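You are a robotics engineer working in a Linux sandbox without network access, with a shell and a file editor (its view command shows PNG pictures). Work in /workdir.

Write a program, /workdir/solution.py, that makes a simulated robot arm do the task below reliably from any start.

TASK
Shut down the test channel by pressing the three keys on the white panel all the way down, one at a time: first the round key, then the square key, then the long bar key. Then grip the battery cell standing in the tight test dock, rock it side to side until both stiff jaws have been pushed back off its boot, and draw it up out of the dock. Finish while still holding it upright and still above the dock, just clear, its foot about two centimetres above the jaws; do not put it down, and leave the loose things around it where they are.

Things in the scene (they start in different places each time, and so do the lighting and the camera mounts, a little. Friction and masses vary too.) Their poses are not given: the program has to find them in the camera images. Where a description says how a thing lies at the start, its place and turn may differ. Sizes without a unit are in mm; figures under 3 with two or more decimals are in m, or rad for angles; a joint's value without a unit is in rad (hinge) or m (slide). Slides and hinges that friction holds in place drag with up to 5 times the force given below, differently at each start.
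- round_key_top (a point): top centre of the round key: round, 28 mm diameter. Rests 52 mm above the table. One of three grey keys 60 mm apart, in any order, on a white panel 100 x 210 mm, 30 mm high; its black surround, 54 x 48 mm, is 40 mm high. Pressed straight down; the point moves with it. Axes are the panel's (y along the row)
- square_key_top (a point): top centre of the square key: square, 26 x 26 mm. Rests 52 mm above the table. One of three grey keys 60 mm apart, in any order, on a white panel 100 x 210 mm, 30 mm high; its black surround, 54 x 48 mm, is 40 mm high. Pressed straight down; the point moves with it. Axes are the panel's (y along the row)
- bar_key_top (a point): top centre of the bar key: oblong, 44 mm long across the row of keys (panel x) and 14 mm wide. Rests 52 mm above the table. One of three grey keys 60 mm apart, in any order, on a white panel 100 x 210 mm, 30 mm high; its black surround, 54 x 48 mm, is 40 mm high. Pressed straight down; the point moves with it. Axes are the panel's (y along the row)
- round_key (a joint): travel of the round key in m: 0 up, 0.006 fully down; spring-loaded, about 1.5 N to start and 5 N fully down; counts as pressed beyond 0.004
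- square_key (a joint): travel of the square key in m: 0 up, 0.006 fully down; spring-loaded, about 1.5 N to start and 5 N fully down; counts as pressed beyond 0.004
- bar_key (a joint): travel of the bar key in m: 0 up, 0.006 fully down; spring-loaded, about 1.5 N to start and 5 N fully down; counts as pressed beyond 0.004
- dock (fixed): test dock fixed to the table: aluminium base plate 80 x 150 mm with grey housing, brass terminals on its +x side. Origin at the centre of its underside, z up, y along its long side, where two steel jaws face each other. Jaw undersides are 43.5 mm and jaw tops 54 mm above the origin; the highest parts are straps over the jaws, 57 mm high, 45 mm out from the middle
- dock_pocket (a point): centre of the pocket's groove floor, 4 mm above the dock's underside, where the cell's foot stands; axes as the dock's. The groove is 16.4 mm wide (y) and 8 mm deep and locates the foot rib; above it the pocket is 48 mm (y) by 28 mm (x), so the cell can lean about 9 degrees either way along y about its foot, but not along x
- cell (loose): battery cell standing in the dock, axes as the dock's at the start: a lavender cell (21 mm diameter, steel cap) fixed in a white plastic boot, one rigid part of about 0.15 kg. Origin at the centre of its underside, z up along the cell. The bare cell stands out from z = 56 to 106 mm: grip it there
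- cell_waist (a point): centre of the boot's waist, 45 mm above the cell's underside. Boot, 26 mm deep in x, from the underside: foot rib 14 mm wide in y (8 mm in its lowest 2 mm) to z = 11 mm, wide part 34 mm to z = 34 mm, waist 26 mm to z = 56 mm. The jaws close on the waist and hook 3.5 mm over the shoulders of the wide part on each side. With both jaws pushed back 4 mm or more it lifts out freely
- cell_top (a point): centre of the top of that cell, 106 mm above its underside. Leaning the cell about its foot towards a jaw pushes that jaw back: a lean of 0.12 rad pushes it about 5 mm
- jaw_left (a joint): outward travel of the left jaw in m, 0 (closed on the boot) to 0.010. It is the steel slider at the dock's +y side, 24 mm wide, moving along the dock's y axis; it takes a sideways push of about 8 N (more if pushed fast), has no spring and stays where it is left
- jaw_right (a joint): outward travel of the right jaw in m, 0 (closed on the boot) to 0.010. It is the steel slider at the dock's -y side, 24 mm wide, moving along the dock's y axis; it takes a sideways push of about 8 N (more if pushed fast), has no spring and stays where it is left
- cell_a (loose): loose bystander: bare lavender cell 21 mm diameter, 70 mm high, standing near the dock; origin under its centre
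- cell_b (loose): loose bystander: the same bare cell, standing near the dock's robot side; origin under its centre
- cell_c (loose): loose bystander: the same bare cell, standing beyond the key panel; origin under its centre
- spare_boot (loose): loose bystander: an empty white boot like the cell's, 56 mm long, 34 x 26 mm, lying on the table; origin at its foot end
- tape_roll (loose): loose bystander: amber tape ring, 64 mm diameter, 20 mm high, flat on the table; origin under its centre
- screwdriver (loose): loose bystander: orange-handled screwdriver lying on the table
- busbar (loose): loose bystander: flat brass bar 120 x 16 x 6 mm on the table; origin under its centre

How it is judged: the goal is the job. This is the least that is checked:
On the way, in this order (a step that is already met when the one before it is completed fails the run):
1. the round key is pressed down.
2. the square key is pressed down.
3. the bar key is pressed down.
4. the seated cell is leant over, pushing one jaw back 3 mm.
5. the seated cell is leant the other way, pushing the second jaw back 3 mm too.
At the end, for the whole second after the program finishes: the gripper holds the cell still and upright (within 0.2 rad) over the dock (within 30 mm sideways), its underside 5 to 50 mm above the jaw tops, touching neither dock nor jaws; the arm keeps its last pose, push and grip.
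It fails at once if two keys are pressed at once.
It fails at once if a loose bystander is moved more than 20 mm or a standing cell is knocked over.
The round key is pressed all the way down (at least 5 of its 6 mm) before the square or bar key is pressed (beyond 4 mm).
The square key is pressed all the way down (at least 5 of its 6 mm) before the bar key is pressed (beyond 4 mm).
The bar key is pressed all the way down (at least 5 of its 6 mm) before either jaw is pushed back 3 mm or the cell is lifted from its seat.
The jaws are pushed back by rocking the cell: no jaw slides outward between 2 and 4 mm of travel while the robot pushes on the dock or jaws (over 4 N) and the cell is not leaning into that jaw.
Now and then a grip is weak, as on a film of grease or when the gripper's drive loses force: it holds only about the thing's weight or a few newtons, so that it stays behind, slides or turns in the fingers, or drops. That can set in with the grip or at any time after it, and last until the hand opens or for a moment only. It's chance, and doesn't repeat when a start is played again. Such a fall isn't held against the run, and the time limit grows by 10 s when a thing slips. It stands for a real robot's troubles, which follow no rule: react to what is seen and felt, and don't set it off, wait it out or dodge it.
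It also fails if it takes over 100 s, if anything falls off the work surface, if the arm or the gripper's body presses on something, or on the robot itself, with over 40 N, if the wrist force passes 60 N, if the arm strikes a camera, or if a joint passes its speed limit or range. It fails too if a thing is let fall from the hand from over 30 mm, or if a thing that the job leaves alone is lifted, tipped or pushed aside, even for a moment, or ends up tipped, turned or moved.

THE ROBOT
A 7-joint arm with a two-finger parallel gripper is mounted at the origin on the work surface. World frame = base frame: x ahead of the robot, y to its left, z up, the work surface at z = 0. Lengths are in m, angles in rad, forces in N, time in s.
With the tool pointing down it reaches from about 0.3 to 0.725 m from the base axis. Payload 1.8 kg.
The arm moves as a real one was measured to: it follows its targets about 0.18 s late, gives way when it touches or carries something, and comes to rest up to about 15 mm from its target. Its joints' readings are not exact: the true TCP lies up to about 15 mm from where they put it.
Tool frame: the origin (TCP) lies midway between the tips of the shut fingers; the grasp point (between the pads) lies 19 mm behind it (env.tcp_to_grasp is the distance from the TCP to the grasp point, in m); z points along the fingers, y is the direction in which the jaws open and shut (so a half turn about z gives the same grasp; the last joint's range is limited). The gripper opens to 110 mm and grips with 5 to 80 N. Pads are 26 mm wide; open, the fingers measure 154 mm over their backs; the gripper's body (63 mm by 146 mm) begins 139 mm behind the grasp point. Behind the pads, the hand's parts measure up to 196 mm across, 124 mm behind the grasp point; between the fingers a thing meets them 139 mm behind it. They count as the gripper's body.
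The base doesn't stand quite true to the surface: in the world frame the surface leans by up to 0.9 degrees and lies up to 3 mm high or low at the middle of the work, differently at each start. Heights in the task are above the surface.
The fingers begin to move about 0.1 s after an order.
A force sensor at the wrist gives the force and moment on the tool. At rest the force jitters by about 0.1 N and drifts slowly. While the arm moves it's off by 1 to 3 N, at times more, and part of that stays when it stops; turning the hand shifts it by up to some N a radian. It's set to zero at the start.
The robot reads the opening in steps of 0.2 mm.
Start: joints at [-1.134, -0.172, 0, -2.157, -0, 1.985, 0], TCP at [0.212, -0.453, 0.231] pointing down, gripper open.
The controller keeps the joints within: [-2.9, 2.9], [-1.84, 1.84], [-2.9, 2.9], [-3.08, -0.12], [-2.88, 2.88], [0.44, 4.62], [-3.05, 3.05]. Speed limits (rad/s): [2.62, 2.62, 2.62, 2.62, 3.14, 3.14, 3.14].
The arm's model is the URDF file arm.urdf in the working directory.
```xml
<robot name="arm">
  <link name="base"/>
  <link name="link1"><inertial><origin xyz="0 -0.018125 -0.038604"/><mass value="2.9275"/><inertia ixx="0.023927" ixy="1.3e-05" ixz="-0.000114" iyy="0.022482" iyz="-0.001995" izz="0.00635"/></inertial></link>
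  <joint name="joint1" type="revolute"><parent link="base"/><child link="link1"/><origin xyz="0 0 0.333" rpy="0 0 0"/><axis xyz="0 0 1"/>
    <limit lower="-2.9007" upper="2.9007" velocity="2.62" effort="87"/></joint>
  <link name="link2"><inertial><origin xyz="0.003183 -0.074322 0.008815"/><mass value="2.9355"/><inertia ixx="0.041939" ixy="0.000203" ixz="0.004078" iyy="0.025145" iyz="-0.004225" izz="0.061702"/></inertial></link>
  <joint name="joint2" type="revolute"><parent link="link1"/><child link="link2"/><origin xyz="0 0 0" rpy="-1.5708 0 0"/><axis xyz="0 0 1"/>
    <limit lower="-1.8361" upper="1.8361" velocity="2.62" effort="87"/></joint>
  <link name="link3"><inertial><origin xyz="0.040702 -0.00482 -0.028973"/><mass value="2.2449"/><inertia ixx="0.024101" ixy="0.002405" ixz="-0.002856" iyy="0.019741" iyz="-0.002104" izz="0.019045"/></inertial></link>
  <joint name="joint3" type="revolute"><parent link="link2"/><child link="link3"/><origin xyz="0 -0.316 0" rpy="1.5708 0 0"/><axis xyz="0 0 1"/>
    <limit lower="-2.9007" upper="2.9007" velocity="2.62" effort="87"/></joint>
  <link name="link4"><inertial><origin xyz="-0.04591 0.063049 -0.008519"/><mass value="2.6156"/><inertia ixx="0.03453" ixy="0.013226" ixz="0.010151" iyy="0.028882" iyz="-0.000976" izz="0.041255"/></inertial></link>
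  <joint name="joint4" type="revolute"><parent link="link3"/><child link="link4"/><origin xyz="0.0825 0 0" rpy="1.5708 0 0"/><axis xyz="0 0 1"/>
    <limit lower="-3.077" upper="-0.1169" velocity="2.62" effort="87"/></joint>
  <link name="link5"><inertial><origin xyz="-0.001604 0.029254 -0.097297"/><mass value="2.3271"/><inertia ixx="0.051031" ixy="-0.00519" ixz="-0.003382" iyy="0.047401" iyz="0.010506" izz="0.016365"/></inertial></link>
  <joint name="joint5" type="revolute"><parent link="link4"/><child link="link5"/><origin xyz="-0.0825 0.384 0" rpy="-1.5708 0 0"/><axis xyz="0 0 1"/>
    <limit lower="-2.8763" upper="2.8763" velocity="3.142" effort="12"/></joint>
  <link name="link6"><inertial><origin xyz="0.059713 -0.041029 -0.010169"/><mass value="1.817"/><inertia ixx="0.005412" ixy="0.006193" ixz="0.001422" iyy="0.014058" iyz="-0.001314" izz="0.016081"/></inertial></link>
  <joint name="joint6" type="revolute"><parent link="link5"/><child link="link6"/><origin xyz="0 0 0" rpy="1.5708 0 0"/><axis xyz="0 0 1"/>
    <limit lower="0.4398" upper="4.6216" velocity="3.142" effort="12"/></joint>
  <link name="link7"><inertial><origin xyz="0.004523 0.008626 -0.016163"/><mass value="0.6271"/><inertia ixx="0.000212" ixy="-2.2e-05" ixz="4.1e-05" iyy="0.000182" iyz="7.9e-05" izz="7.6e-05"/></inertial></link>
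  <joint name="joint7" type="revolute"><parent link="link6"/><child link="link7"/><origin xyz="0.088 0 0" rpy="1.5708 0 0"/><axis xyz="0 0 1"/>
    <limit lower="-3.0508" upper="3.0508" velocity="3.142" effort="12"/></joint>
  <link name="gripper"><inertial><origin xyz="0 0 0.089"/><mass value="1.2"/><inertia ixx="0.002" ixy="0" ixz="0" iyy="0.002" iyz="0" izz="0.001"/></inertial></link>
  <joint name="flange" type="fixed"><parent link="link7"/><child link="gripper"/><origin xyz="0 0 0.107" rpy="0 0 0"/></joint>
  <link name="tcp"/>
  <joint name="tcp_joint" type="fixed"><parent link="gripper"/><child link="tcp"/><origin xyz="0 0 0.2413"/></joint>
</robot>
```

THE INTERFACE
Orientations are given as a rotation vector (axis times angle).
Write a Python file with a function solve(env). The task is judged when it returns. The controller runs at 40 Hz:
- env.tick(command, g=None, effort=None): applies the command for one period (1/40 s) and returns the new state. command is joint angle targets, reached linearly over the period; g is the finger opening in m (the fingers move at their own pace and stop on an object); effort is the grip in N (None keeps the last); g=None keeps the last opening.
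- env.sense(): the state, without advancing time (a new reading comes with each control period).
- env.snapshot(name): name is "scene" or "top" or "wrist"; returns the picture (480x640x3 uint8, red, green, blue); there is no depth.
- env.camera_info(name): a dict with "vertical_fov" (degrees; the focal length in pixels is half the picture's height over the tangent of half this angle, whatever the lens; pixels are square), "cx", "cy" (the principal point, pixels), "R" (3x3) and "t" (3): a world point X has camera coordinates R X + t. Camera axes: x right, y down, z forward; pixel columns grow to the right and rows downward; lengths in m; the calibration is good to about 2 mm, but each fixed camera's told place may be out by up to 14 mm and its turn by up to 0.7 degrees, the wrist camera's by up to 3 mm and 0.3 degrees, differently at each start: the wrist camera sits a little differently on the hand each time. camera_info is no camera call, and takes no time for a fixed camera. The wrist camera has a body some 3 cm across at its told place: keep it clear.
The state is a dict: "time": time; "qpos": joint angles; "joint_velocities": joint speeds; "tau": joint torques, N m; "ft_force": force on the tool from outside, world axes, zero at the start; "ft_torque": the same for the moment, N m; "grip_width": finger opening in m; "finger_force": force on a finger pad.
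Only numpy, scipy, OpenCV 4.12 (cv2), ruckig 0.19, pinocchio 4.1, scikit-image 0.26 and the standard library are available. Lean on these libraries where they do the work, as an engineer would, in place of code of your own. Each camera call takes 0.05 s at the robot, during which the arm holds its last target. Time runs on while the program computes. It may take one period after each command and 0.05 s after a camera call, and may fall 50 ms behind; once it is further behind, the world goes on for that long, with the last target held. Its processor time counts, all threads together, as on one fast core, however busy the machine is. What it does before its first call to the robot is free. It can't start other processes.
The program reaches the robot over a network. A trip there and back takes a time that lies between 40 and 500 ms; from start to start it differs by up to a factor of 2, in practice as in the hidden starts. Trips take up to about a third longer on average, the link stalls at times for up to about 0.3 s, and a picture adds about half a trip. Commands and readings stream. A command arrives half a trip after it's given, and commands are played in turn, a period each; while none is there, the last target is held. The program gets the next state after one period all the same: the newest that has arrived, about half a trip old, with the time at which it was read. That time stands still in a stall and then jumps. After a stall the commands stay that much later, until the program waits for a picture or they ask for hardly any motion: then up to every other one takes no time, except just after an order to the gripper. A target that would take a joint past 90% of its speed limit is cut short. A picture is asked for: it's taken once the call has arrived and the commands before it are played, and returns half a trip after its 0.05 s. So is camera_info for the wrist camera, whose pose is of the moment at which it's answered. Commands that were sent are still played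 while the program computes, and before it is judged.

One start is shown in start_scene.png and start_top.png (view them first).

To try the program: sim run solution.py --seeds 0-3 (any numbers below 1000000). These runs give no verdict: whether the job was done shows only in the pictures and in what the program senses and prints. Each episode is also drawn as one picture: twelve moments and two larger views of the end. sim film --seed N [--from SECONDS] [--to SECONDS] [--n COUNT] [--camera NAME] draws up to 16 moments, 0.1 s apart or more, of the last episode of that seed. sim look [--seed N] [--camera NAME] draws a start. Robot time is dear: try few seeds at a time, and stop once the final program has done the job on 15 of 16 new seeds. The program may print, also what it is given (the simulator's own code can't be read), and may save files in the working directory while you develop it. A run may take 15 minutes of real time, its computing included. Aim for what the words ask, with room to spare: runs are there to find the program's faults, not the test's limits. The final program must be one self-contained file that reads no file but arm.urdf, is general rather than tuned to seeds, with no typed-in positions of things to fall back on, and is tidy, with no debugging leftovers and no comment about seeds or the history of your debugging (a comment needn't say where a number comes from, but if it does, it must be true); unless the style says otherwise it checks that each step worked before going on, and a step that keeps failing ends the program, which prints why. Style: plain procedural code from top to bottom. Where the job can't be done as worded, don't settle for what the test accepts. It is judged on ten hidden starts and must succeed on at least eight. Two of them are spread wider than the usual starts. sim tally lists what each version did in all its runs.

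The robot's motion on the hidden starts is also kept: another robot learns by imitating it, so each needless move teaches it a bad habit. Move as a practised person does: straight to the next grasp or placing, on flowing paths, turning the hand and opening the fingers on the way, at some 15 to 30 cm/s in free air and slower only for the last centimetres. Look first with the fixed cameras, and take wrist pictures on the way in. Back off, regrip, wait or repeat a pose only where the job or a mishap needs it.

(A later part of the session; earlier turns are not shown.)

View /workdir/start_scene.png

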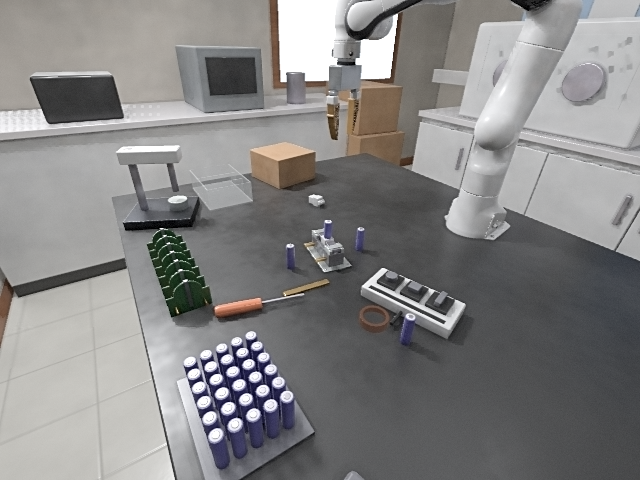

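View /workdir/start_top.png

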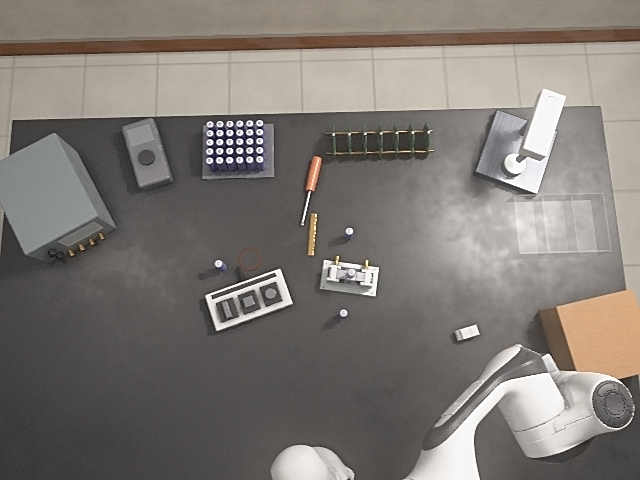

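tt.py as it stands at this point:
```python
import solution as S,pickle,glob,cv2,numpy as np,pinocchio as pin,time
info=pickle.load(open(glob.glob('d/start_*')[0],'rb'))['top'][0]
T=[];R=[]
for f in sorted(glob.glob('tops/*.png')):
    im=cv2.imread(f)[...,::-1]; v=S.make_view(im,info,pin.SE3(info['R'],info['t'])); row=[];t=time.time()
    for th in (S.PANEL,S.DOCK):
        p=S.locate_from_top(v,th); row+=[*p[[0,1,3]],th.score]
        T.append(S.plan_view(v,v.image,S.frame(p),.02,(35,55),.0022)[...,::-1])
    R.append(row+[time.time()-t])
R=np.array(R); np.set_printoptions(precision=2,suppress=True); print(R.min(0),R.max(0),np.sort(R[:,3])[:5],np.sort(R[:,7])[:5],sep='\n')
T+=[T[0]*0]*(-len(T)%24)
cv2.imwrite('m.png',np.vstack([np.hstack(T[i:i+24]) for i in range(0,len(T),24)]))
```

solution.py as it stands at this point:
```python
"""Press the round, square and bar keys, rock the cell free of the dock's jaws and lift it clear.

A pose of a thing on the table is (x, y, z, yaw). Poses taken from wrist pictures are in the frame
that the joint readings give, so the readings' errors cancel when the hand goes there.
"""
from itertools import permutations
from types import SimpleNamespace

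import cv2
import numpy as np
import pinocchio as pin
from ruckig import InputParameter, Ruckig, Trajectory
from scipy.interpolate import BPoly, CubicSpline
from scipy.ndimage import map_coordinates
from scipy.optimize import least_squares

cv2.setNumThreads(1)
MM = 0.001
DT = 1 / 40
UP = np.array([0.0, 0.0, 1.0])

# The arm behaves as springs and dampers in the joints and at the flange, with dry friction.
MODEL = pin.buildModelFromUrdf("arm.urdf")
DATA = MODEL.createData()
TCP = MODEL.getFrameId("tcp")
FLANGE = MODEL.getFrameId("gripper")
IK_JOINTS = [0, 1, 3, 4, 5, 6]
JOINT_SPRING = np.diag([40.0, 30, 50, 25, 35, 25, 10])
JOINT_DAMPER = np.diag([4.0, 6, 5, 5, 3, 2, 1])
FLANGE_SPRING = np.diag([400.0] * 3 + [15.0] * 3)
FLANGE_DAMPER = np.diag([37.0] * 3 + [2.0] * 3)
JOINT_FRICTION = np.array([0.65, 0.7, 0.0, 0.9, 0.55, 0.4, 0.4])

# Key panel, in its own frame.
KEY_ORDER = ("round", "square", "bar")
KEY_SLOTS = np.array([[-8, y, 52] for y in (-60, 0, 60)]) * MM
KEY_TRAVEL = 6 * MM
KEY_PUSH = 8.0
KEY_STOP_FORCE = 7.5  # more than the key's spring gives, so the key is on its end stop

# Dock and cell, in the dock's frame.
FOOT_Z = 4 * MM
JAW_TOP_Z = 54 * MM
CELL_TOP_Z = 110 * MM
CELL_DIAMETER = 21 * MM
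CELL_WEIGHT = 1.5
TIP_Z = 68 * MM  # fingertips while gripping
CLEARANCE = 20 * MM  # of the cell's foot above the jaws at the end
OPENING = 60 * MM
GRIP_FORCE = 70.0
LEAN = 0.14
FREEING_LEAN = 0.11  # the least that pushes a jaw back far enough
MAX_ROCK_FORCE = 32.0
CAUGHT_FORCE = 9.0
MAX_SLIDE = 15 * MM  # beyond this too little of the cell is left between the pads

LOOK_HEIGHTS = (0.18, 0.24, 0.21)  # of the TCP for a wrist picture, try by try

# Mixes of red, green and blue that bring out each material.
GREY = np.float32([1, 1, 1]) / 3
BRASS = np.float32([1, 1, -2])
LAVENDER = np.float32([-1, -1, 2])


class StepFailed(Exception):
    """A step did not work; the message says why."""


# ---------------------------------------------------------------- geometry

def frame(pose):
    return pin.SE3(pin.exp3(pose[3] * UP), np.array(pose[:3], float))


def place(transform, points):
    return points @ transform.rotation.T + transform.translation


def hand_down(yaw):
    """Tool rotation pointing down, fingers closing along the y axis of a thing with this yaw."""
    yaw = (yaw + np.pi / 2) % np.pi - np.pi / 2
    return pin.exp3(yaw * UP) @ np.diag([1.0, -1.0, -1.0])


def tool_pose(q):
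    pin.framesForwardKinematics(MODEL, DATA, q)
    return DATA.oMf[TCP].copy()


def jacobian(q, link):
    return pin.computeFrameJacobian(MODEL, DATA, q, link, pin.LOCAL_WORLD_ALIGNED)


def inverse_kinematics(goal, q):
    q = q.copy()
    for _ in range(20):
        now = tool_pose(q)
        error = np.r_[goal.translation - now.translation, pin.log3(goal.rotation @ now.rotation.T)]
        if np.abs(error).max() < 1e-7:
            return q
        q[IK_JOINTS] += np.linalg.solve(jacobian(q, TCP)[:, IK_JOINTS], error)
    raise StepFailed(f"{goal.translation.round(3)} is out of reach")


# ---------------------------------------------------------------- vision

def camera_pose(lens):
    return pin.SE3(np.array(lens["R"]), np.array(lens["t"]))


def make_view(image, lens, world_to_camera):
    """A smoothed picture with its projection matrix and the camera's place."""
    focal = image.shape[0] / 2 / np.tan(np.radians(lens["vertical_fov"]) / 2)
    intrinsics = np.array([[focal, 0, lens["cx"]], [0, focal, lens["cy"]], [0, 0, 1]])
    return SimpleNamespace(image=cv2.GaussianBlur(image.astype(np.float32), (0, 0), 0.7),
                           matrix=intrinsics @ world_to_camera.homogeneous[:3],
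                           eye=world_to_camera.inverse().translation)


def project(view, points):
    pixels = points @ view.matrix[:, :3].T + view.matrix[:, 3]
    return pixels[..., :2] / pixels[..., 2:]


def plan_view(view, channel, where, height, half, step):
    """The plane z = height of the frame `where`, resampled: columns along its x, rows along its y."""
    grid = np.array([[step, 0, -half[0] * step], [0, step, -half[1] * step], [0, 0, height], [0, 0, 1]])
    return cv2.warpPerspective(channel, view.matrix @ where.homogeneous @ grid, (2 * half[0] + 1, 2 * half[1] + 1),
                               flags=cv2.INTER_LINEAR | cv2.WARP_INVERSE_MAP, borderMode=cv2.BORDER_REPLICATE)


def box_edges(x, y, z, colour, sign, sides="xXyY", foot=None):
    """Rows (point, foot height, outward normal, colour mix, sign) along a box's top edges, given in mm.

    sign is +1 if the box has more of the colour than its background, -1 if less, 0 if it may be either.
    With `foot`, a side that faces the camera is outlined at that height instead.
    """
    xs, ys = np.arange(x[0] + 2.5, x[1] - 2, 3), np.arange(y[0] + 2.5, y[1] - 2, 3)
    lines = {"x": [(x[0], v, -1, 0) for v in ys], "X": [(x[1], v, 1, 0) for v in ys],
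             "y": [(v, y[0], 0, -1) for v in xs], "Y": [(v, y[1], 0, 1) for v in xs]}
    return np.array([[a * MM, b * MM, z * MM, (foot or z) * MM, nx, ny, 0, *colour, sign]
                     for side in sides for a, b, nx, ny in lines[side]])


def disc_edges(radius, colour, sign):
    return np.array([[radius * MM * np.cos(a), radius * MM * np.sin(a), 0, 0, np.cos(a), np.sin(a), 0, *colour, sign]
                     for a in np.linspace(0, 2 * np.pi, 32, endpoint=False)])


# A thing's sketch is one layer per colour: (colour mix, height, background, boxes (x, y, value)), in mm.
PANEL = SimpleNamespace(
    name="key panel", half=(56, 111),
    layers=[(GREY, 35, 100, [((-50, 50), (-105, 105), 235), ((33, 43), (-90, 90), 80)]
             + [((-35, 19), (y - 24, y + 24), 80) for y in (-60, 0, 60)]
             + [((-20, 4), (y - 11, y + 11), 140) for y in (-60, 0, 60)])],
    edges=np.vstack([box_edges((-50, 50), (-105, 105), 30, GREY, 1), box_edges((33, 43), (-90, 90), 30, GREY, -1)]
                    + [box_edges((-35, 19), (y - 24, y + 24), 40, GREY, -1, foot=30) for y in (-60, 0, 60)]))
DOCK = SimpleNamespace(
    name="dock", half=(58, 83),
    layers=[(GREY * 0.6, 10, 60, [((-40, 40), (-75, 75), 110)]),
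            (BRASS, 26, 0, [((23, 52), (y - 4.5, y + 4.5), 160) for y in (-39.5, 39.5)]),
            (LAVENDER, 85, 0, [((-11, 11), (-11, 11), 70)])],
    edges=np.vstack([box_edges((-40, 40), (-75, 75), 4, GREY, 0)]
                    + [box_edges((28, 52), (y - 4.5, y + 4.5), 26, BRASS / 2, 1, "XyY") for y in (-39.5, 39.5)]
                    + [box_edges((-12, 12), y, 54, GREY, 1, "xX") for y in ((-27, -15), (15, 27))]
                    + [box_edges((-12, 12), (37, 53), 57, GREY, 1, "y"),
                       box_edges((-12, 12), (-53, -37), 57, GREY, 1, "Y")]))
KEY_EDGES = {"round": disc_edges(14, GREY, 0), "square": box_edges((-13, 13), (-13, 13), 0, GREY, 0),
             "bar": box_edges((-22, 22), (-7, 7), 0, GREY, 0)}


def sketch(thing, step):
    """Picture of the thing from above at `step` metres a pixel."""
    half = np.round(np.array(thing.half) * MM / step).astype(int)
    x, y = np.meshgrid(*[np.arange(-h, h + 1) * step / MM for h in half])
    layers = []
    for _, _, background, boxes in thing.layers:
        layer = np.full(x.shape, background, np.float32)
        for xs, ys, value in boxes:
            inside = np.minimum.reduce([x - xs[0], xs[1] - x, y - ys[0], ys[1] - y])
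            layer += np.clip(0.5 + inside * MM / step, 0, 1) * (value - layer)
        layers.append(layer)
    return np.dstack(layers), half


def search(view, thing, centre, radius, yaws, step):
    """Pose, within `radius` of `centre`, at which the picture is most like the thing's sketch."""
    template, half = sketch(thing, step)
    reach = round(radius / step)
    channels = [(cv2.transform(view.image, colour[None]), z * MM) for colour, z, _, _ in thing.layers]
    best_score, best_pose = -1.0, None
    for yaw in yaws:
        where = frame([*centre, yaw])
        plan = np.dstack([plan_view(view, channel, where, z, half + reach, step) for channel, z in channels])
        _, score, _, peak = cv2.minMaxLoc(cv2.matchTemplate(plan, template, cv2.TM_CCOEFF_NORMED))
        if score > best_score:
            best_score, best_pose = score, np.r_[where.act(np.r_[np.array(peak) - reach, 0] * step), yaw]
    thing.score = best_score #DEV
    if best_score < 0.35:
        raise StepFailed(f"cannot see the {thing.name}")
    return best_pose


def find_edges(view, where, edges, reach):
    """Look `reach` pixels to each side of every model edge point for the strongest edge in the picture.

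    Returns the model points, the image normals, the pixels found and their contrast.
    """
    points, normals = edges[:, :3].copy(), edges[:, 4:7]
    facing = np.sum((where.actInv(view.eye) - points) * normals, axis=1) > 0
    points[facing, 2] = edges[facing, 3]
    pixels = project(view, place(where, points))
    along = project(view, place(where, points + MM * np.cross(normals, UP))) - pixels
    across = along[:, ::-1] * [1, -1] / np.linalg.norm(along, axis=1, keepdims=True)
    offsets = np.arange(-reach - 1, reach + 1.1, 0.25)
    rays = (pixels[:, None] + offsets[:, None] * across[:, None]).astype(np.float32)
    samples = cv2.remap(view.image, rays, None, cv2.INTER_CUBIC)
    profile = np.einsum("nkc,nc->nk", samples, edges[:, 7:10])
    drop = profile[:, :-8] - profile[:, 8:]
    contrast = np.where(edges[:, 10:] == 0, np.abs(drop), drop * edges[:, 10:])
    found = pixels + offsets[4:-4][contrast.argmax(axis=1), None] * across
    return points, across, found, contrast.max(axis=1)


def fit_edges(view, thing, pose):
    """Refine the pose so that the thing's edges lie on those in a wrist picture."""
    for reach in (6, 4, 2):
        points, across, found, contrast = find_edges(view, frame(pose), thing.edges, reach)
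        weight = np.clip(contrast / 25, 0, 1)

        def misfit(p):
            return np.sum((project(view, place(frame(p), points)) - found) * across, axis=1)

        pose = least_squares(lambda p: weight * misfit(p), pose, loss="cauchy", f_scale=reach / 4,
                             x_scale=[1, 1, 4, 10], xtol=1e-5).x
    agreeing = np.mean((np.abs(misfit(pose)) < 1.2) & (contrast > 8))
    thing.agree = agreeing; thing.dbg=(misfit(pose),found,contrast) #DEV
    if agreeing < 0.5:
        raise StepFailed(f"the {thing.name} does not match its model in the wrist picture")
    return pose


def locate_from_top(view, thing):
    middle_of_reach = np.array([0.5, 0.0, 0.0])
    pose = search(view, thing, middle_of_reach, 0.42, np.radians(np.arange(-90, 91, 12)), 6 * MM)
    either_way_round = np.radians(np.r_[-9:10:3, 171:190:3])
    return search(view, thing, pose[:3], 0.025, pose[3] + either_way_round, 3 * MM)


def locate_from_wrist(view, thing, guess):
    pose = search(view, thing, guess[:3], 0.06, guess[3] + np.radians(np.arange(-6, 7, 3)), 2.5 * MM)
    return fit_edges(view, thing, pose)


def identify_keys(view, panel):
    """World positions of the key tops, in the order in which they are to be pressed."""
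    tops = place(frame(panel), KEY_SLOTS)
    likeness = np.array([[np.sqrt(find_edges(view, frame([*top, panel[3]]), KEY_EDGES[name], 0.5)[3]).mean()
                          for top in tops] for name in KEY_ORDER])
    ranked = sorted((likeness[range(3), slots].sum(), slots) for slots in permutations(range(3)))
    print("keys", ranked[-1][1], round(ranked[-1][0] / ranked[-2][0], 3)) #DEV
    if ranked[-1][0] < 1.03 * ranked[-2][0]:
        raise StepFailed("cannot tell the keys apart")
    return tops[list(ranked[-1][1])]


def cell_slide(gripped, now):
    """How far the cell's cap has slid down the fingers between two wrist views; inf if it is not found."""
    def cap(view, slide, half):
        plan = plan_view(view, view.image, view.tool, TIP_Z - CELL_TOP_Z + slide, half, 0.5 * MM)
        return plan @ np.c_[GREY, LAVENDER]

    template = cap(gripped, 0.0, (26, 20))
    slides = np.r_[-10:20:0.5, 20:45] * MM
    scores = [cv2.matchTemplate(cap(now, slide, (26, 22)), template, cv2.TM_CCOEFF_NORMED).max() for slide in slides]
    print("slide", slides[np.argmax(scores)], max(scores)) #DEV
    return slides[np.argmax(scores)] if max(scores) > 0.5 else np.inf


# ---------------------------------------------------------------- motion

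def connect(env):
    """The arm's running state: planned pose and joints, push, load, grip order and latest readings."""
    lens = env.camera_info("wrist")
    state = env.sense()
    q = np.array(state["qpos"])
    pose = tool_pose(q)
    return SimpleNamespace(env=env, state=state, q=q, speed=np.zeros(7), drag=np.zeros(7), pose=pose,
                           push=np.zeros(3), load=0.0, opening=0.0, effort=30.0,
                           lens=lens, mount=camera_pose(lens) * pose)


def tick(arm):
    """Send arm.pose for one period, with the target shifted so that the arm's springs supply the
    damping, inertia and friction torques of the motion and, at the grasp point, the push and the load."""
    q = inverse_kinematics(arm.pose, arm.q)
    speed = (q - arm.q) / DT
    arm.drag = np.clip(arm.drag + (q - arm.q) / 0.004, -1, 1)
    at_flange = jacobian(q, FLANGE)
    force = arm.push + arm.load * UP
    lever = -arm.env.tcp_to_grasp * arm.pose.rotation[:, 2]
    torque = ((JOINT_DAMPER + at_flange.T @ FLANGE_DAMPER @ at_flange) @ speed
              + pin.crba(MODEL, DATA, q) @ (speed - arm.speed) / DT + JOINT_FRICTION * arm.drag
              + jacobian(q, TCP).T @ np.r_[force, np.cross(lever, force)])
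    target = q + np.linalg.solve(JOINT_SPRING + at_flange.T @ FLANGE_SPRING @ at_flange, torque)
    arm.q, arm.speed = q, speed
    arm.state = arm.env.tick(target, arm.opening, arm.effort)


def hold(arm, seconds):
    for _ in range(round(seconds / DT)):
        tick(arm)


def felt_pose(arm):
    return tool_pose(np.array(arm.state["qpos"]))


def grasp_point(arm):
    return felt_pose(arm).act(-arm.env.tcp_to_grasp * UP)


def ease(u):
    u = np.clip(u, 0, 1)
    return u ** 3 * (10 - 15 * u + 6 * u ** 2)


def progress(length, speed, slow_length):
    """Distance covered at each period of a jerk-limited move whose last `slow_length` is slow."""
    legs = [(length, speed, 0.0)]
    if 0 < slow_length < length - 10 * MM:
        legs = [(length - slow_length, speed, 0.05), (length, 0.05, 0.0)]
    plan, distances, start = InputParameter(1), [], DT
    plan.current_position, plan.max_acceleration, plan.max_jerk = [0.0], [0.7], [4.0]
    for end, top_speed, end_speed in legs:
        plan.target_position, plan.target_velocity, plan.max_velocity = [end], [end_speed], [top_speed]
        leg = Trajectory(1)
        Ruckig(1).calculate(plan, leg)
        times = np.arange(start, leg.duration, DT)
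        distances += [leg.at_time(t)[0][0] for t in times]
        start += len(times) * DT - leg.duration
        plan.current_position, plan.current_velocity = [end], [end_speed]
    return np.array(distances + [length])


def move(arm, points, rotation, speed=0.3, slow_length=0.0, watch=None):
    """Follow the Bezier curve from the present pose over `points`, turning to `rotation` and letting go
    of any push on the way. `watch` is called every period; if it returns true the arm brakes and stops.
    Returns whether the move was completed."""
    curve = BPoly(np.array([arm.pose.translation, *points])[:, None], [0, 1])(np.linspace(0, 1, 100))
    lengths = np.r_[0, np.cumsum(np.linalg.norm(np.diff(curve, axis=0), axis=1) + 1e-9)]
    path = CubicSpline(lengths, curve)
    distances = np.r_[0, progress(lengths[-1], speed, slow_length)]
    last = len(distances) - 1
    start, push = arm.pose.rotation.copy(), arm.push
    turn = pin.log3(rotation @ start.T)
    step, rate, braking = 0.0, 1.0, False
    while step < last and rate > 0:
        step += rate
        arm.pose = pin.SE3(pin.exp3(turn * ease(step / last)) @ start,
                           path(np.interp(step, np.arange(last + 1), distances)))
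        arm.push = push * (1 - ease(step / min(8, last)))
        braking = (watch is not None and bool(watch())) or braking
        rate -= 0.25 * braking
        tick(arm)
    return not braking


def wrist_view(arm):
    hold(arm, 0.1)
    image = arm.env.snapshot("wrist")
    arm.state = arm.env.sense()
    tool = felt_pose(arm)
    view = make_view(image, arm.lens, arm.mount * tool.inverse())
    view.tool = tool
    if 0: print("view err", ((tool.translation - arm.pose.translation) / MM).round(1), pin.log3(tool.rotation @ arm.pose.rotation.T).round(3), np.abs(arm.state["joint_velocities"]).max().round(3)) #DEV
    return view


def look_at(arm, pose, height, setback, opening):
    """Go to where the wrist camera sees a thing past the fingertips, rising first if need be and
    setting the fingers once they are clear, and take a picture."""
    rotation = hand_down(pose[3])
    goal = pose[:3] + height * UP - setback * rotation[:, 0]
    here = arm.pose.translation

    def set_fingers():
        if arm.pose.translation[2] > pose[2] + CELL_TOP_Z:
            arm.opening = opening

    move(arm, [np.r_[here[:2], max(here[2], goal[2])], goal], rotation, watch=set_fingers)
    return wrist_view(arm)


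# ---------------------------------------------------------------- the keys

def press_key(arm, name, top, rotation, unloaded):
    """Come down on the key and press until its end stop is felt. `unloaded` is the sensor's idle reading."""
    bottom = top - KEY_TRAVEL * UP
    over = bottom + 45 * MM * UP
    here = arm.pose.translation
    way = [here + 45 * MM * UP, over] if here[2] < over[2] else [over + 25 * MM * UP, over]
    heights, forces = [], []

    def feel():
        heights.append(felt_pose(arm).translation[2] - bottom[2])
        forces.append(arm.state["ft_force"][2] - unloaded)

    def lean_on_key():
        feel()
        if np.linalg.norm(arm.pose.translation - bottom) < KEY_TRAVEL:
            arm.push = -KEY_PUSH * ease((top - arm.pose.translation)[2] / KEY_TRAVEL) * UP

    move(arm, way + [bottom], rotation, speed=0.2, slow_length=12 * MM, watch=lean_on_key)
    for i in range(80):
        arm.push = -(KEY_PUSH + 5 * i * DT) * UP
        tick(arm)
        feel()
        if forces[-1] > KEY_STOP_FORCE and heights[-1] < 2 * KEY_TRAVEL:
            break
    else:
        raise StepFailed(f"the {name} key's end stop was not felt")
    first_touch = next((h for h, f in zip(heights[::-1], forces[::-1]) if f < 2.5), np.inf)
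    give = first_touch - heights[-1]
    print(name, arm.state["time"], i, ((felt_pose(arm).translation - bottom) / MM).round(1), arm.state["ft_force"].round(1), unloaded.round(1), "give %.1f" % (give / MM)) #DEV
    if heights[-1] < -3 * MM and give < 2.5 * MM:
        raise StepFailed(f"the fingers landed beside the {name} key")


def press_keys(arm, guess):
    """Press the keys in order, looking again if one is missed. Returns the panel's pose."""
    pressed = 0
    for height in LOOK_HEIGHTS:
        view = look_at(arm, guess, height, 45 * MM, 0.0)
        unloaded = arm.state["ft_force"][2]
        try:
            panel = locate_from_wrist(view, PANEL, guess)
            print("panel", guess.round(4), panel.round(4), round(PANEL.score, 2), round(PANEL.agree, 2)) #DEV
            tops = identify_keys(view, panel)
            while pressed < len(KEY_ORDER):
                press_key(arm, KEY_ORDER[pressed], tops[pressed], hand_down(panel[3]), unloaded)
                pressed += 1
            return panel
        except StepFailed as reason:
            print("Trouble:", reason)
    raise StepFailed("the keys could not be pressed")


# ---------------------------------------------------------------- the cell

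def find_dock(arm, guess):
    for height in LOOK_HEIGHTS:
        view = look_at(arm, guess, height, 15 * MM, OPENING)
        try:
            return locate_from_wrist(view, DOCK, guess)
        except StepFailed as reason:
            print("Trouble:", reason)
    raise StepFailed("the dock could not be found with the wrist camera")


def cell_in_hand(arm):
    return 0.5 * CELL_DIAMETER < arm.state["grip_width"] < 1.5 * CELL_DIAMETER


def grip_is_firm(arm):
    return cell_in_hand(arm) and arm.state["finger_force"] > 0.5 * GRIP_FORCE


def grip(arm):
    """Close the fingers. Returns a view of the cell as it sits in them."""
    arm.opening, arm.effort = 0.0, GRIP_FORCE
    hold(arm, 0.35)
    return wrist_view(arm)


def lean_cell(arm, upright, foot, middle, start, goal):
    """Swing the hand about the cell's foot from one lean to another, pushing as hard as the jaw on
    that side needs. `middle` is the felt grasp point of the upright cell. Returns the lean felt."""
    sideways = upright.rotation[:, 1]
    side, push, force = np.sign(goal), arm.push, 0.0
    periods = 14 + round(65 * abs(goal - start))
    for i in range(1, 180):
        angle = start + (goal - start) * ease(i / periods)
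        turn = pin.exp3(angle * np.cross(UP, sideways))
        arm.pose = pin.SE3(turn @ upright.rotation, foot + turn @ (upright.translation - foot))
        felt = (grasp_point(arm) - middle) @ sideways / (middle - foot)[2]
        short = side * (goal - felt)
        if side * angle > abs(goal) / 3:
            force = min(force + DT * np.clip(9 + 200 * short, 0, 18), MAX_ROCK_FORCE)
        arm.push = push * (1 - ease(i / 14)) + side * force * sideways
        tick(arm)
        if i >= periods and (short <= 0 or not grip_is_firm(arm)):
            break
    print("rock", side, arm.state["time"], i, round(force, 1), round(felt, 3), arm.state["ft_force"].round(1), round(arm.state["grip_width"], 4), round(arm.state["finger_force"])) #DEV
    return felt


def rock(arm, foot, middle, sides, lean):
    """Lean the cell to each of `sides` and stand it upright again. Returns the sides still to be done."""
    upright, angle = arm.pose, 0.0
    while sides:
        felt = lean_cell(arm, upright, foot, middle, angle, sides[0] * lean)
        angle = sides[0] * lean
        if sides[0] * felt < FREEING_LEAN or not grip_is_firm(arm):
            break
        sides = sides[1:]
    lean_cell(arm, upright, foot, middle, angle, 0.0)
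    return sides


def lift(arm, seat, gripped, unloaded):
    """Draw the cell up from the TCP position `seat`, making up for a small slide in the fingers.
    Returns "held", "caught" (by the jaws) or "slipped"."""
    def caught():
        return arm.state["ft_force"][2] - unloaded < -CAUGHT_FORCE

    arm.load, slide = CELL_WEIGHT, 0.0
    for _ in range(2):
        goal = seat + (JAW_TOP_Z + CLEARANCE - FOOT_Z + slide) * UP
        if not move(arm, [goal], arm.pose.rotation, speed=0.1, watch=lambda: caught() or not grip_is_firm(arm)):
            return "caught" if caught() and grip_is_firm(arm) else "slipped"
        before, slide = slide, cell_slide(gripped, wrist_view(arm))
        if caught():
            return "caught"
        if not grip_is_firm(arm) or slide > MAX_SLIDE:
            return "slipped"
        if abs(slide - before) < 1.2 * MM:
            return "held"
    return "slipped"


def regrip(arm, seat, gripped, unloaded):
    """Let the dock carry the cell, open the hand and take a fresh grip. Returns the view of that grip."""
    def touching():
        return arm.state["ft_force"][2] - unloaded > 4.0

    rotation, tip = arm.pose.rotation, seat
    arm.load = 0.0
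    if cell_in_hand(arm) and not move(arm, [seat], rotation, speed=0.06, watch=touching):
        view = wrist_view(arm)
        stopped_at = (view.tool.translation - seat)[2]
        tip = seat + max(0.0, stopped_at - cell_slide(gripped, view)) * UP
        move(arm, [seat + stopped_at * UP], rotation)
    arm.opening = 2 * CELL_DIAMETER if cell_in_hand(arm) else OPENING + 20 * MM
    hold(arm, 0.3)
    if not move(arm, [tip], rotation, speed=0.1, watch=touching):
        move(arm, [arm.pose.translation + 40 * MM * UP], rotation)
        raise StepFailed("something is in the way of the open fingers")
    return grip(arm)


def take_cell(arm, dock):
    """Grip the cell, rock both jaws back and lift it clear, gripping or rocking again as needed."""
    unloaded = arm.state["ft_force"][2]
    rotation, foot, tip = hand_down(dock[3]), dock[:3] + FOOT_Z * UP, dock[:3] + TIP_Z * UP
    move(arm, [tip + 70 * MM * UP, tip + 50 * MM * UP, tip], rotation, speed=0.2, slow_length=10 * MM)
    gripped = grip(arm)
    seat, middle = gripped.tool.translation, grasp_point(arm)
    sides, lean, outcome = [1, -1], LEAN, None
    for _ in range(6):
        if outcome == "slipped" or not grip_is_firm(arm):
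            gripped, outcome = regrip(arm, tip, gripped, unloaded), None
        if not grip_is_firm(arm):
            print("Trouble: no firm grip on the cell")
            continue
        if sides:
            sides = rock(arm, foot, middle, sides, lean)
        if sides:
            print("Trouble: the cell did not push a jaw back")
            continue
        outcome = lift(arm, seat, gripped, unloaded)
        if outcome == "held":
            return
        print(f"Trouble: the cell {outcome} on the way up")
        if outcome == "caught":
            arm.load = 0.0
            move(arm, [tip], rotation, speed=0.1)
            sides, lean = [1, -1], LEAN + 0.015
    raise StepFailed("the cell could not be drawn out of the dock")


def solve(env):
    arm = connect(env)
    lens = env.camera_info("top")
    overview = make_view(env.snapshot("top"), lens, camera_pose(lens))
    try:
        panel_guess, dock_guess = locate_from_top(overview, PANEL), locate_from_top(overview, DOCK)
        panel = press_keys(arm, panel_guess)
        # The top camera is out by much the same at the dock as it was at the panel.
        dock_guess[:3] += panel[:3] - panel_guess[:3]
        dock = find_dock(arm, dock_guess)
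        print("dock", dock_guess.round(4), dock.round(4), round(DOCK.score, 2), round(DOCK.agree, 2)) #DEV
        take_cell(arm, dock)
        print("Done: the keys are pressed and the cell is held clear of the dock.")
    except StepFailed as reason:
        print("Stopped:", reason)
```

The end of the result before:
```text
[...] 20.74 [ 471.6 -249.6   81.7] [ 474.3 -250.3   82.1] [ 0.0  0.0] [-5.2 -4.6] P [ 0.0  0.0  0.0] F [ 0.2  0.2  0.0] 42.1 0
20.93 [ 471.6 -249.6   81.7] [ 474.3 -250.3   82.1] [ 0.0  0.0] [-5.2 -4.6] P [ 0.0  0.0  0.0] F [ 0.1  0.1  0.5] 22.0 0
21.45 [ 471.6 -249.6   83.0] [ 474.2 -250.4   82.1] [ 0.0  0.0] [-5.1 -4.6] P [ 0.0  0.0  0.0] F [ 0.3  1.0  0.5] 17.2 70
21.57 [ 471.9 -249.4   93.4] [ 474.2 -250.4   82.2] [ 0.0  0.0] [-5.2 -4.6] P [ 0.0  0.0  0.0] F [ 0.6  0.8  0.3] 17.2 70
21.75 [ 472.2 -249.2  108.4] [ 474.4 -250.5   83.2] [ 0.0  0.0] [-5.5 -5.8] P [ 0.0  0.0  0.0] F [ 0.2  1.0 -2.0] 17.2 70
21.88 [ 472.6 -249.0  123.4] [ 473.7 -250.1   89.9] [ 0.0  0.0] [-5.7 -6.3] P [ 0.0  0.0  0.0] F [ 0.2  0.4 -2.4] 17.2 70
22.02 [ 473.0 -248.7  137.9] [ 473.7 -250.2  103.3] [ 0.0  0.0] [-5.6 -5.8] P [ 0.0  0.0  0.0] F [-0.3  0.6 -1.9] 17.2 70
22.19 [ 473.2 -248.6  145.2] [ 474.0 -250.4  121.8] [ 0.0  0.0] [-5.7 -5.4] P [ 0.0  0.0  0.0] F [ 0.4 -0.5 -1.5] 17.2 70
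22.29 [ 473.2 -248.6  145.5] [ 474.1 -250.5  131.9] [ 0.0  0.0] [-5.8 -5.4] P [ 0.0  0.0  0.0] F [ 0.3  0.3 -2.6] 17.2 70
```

```bash
cd /workdir; cat > fr.py <<'E'
import pickle,glob,numpy as np,solution as S,pinocchio as pin
np.set_printoptions(precision=2,suppress=True,linewidth=170)
A=[]
for f in sorted(glob.glob('d/run_*')):
    L,P,C=pickle.load(open(f,'rb'))
    v=np.array([s['joint_velocities'] for s in L]);tau=[]
    for s in L:
        J=S.jacobian(s['qpos'],S.TCP)
        tau.append(s['tau']-pin.computeGeneralizedGravity(S.MODEL,S.DATA,s['qpos']))
    tau=np.array(tau); ok=np.array([np.linalg.norm(s['ft_force'])<3 for s in L])
    A.append([[np.median(tau[ok&(sg*v[:,j]>.02),j]) if (ok&(sg*v[:,j]>.02)).sum()>2 else np.nan for j in range(7)] for sg in (1,-1)])
    # joint error at the gripped and final pictures
    W=[p[2] for p in P if p[0]=='wrist']
    e=[]
    for w in (W[2],W[3]):
        s=[l for l in L if l['time']<w['time']][-1]
        e.append((w['qpos']-S.inverse_kinematics(pin.SE3(s['ref']),np.r_[s['qpos'][:2],0,s['qpos'][3:]]))*1e3)
    print(f[-7:-3],e[0].round(),e[1].round())
A=np.array(A); F=(A[:,0]-A[:,1])/2; print(np.nanmedian(F,0),np.nanstd(F,0),np.nanmedian((A[:,0]+A[:,1])/2,0))
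E
python3 fr.py 2>/dev/null
cat > tm2.py <<'E'
import solution as S,pickle,glob,cv2,numpy as np
from multiprocessing import Pool
info=pickle.load(open(glob.glob('d/start_*')[0],'rb'))['top'][0]
def one(f):
    im=cv2.imread(f)[...,::-1].copy(); v=S.make_view(im,info,S.camera_pose(info)); row=[]
    for th in (S.PANEL,S.DOCK):
        p=S.locate_from_top(v,th); step=.006; t,half=S.sketch(th,step); r=70
        B=np.zeros((4,2))-1
        ch=[(cv2.transform(v.image,c[None]),z*1e-3) for c,z,_,_ in th.layers]
        for yaw in np.radians(np.arange(-90,91,12)):
            w=S.frame([.5,0,0,yaw]); plan=np.dstack([S.plan_view(v,c,w,z,half+r,step) for c,z in ch])
            c=w.actInv(p[:3])/step+r; yy,xx=np.mgrid[:141,:141]; near=np.hypot(xx-c[0],yy-c[1])<5
            bl=lambda a:cv2.GaussianBlur(a,(0,0),.8).reshape(a.shape)
            m=lambda a,b:cv2.matchTemplate(a,b,cv2.TM_CCOEFF_NORMED)
            per=lambda a,b:np.array([m(a[...,k].copy(),b[...,k].copy()) for k in range(a.shape[2])]).clip(0)
            pb=per(bl(plan),bl(t))
            for k,sc in enumerate([m(plan,t),m(bl(plan),bl(t)),pb.mean(0),pb.prod(0)**(1/len(ch))]):
                B[k]=np.maximum(B[k],[sc[near].max(),sc[~near].max()])
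        row.append(np.c_[B,B[:,0]-B[:,1]])
    return row
R=np.array(Pool(4).map(one,sorted(glob.glob('tops/*.png'))))
np.set_printoptions(precision=2,suppress=True); print(np.concatenate([R.min(0),np.median(R,0),R.max(0)],-1))
E
python3 tm2.py
```

```text
134e [ 7. -4. -6.  0.  0. -1. 11.] [ 4. -1. -3. -2. -7.  5. 13.]
2e78 [ 4. -3. -4.  2.  0. -2. -0.] [ 4. -3. -2.  2. -7. -2. 13.]
309d [ 3. -5. -1.  0.  2. -3. 10.] [-0. -3. -0. -0. -6.  4. 12.]
3776 [ 2. -4. -4.  1.  0. -1.  9.] [ 5.  1. -2. -1. -8.  5. 15.]
4416 [ 6. -5. -3.  1.  1. -2.  7.] [ 4.  5. -0.  2. -5.  9. 15.]
4de1 [ 3. -2. -3.  2.  0. -0.  2.] [ 2.  3. -0.  1. -6.  5. 14.]
4e18 [ 6. -3. -5.  2.  0. -1. 11.] [ 4. -0. -3. -1. -7.  5. 13.]
5fb6 [ 5. -3. -5.  1. -0. -1.  0.] [  6.  82.  -4. -37.   3.  94.   1.]
76fd [ 7. -4. -6.  0.  0. -1. 11.] [ 4. -2. -3. -4. -5.  5. 13.]
8eba [ 6. -4. -3.  1.  1. -2. 11.] [ 0. -0. -2. -1. -5.  5. 11.]
99d1 [ 7. -4. -6.  2.  0. -1. 11.] [  3. -10.   1.  -5.  -8.   6.  16.]
be7f [ 6. -3. -6.  2.  0. -1.  5.] [ 5.  1. -3. -2. -6.  5. 13.]
d42c [ 7. -3. -5.  1.  0. -0.  6.] [ 2.  1. -2. -1. -7.  5. 13.]
d46c [ 7. -4. -5.  1. -0. -2.  1.] [ 3.  2. -2. -1. -6.  5. 13.]
dc24 [ 5. -3. -6.  1. -2. -1. 11.] [ 6. -1. -4. -3. -7.  5. 13.]
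df46 [ 3. -4. -1.  0.  0. -1.  6.] [ 1. -2. -1. -5. -4.  5. 11.]
[0.61 1.04 0.98 1.22 0.87 0.48 0.54] [0.1  0.12 0.27 0.08 0.14 0.01 0.01] [-0.01  0.39 -0.4  -0.37 -0.18 -0.2   0.01]
[[[0.48 0.36 0.09 0.72 0.47 0.25 0.9  0.57 0.39]
  [0.56 0.4  0.12 0.73 0.46 0.28 0.87 0.52 0.42]
  [0.56 0.4  0.12 0.73 0.46 0.28 0.87 0.52 0.42]
  [0.56 0.4  0.12 0.73 0.46 0.28 0.87 0.52 0.42]]

 [[0.55 0.36 0.09 0.67 0.43 0.24 0.74 0.53 0.33]
  [0.63 0.44 0.06 0.77 0.53 0.24 0.83 0.63 0.35]
  [0.58 0.34 0.18 0.65 0.39 0.26 0.72 0.47 0.33]
  [0.47 0.27 0.11 0.58 0.33 0.24 0.7  0.47 0.37]]]
```

```bash
cd /workdir; python3 - <<'E'
s=open('solution.py').read()
def rep(a,b):
    global s
    assert a in s,a
    s=s.replace(a,b)
rep("[0.65, 0.7, 0.0, 0.9, 0.55, 0.4, 0.4]","[0.65, 0.85, 0.0, 1.0, 0.85, 0.47, 0.52]")
rep('''        layers.append(layer)
    return np.dstack(layers), half''','''        layers.append(soften(layer))
    return layers, half''')
rep('''def sketch(thing, step):
    """Picture of the thing from above at `step` metres a pixel."""''','''def soften(picture):
    return cv2.GaussianBlur(picture, (0, 0), 0.8)


def sketch(thing, step):
    """The thing from above at `step` metres a pixel: a picture for each layer, and their half size."""''')
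rep("template, half = sketch(thing, step)","templates, half = sketch(thing, step)")
rep('''        plan = np.dstack([plan_view(view, channel, where, z, half + reach, step) for channel, z in channels])
        _, score, _, peak = cv2.minMaxLoc(cv2.matchTemplate(plan, template, cv2.TM_CCOEFF_NORMED))
''','''        plans = [soften(plan_view(view, channel, where, z, half + reach, step)) for channel, z in channels]
        likeness = [cv2.matchTemplate(plan, template, cv2.TM_CCOEFF_NORMED)
                    for plan, template in zip(plans, templates)]
        _, score, _, peak = cv2.minMaxLoc(np.mean(likeness, axis=0))
''')
rep("best_score < 0.35","best_score < 0.3")
rep("np.arange(-90, 91, 12)","np.arange(-90, 90, 9)")
rep("np.r_[-10:20:0.5, 20:45]","np.r_[-14:26:0.5, 26:45]")
rep("MAX_SLIDE = 15","MAX_SLIDE = 24")
i=s.index("def regrip"); j=s.index("def take_cell")
s=s[:i]+'''def regrip(arm, tip, gripped, unloaded):
    """Let the dock carry the cell, open the hand and take a fresh grip. `tip` is the TCP position for
    gripping the seated cell. Returns the view of the new grip."""
    def touching():
        return arm.state["ft_force"][2] - unloaded > 4.0

    rotation, perch = arm.pose.rotation, 0.0
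    arm.load = 0.0
    while cell_in_hand(arm) and not move(arm, [tip], rotation, speed=0.05, watch=touching):
        view = wrist_view(arm)
        if touching():
            # The cell has come to rest early: it hangs low in the fingers or stands on the pocket's rim.
            height = (view.tool.translation - tip)[2]
            perch = max(0.0, height - cell_slide(gripped, view))
            move(arm, [tip + height * UP], rotation)
            break
    arm.opening = 2 * CELL_DIAMETER if cell_in_hand(arm) else OPENING + 20 * MM
    hold(arm, 0.3)
    if not move(arm, [tip + perch * UP], rotation, speed=0.1, watch=touching):
        move(arm, [arm.pose.translation + 50 * MM * UP], rotation)
        raise StepFailed("something is in the way of the open fingers")
    view = grip(arm)
    if not cell_in_hand(arm):
        hold(arm, 0.5)
        view = wrist_view(arm)
    if not cell_in_hand(arm):
        raise StepFailed("the cell is no longer standing in the dock")
    return view


'''+s[j:]
# waiting for the fingers belongs in grip()
rep('''    view = grip(arm)
    if not cell_in_hand(arm):
        hold(arm, 0.5)
        view = wrist_view(arm)
''','''    view = grip(arm)
''')
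rep('''    hold(arm, 0.35)
    return wrist_view(arm)''','''    for _ in range(round(1.5 / DT)):
        tick(arm)
        if arm.state["grip_width"] < 1.5 * CELL_DIAMETER:
            break
    return wrist_view(arm)''')
open('solution.py','w').write(s)
E
sed -i "s/if F.n<=(3 if MODE=='slide' else 14): g=.0215 if MODE=='slide' else .023/if F.n<=(5 if MODE=='slide' else 16): g=.0212/; s/fake=F.n<30/fake=F.n<30 and MODE=='slide'/" inj.txt
python3 tt.py 2>/dev/null; python3 an.py 76fd d42c 134e 4de1 8eba dc24 5fb6 d46c 4e18 be7f | cut -c1-70
i=14; for m in drop slide; do (cat solution.py wrap.txt; echo "MODE='$m'"; cat inj.txt) > inj_$m.py; echo == $m; sim run inj_$m.py --seeds $i | grep -v "^1 run"; i=$((i+2)); done | tee out.txt;  python3 an.py $(grep -o 'run_....' out.txt | cut -c5-)
```

```text
[ 0.43  0.04 -0.73  0.82  0.4  -0.38 -0.52  0.55  0.33]
[ 0.66  0.32  0.79  0.93  0.71 -0.03  0.42  0.68  0.6 ]
[0.82 0.82 0.83 0.83 0.84]
[0.55 0.55 0.55 0.56 0.56]
76fd tips [14.1 -0.1] dock drift [-0.2  0.3 -0.7  0.5] lift [ 0.1 -0.9
d42c tips [10.9  0.3] dock drift [ 0.1  0.1 -1.6 -1.2] lift [ 0.6 -1.7
134e tips [11.9 -0.7] dock drift [-0.1  0.2 -1.1 -0.5] lift [ 0.1 -1.8
4de1 tips [10.6 -0.8] dock drift [ 0.1  0.4 -1.2  0.4] lift [ 1.2 -1. 
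8eba tips [11.3  0.2] dock drift [-0.2  0.2 -0.3  1.3] lift [ 0.7 -2.2
dc24 tips [10.5 -2.4] dock drift [-0.1  0.  -1.1 -2.6] lift [ 0.3 -0.8
5fb6 tips [ 9.4 -2.9] dock drift [ 0.1  0.8 -0.6  1.8] lift [-2.5  1.7
d46c tips [10.1 -0.6] dock drift [ 0.   0.6 -0.9 -1.5] lift [ 0.3 -0.9
4e18 tips [12.  -0.3] dock drift [-0.3  0.2 -0.4  0.6] lift [ 0.7 -1.6
be7f tips [12.3 -0.5] dock drift [-0.1 -0.1 -1.  -0.1] lift [ 0.6 -0.7
== drop
seed 14: ran (25.15 s, 0.71 s of it while the program computed)
  peaks (forces smoothed over 0.04 s; joint_speed as a share of its limit): {'wrist_N': 15.31, 'joint_speed': 0.27}
  printed:
    panel [0.6031 0.1346 0.     0.2094] [0.6183 0.1159 0.0056 0.1938] 0.84 0.94
    keys (0, 1, 2) 1.17
    round 5.9917 12 [ 1.5  1.3 -1.2] [-1.3 -0.  14. ] 0.0 give 6.0
    square 7.4833 10 [ 1.2 -0.2 -1.2] [ 0.1 -0.6  8.8] 0.0 give 5.5
    bar 8.9833 12 [ 1.7 -0.3 -1.6] [ 0.6 -0.5  9.3] 0.0 give 6.2
    dock [ 0.5639 -0.2269  0.0056  0.3142] [ 0.5544 -0.2318  0.0091  0.3208] 0.48 0.92
    rock 1.0 15.0667 40 12.2 0.141 [-2.4  7.5  0.7] 0.0174 70
    rock -1.0 16.7583 67 18.7 -0.14 [  3.4 -11.3   2. ] 0.0174 70
    rock 0.0 17.3083 23 0.0 -0.177 [  5.  -13.3   2. ] 0.0174 70
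    slide 0.03 0.81977
    Trouble: the cell slipped on the way up
    slide 0.044 0.24052027
    Stopped: the cell is no longer standing in the dock
    d/run_309d.pk
seed 14 drawn, picture: /workdir/pics/film_19_14.png
== slide
seed 16: ran (20.58 s, 0.57 s of it while the program computed)
  peaks (forces smoothed over 0.04 s; joint_speed as a share of its limit): {'wrist_N': 11.37, 'joint_speed': 0.32}
  printed:
    panel [ 0.4968  0.1651  0.     -0.3665] [ 0.5137  0.1775  0.0082 -0.3425] 0.83 0.97
    keys (1, 2, 0) 1.158
    round 5.7 8 [ 0.4  1.3 -2.1] [ 0.7 -0.1  8.2] -0.0 give 5.2
    square 7.2167 12 [ 0.6 -0.2 -2.7] [-1.6 -1.3 14.1] -0.0 give 5.2
    bar 9.0167 13 [ 0.6  0.5 -2.3] [-0.2  1.  13.6] -0.0 give 9.5
    dock [ 0.5282 -0.1653  0.0082 -0.1047] [ 0.5248 -0.1721  0.0133 -0.1418] 0.59 0.93
    rock 1.0 14.625 41 12.4 0.14 [1.6 9.2 0.5] 0.0174 70
    rock -1.0 15.7083 44 10.6 -0.141 [-0.6 -5.8  1.9] 0.0174 70
    rock 0.0 16.3 23 0.0 -0.153 [-0.8 -6.2  1.4] 0.0174 70
    slide 0.0085 0.9000407
    slide 0.0085 0.88912904
    Done: the keys are pressed and the cell is held clear of the dock.
    d/run_edc1.pk
seed 16 drawn, picture: /workdir/pics/film_20_16.png
309d tips [11.2 -1. ] dock drift [-0.4  1.2 -1.  -1.4] lift [ -4.8  -0.1 -71.8] tip in dock [ 3.4  0.  70.2] T 23.3 maxF 15
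edc1 tips [ 9.2 -1.6] dock drift [-0.2  0.2 -0.5  0.2] lift [ 0.2 -0.1  7.7] tip in dock [  2.8  -0.1 148.7] T 18.7 maxF 14
```

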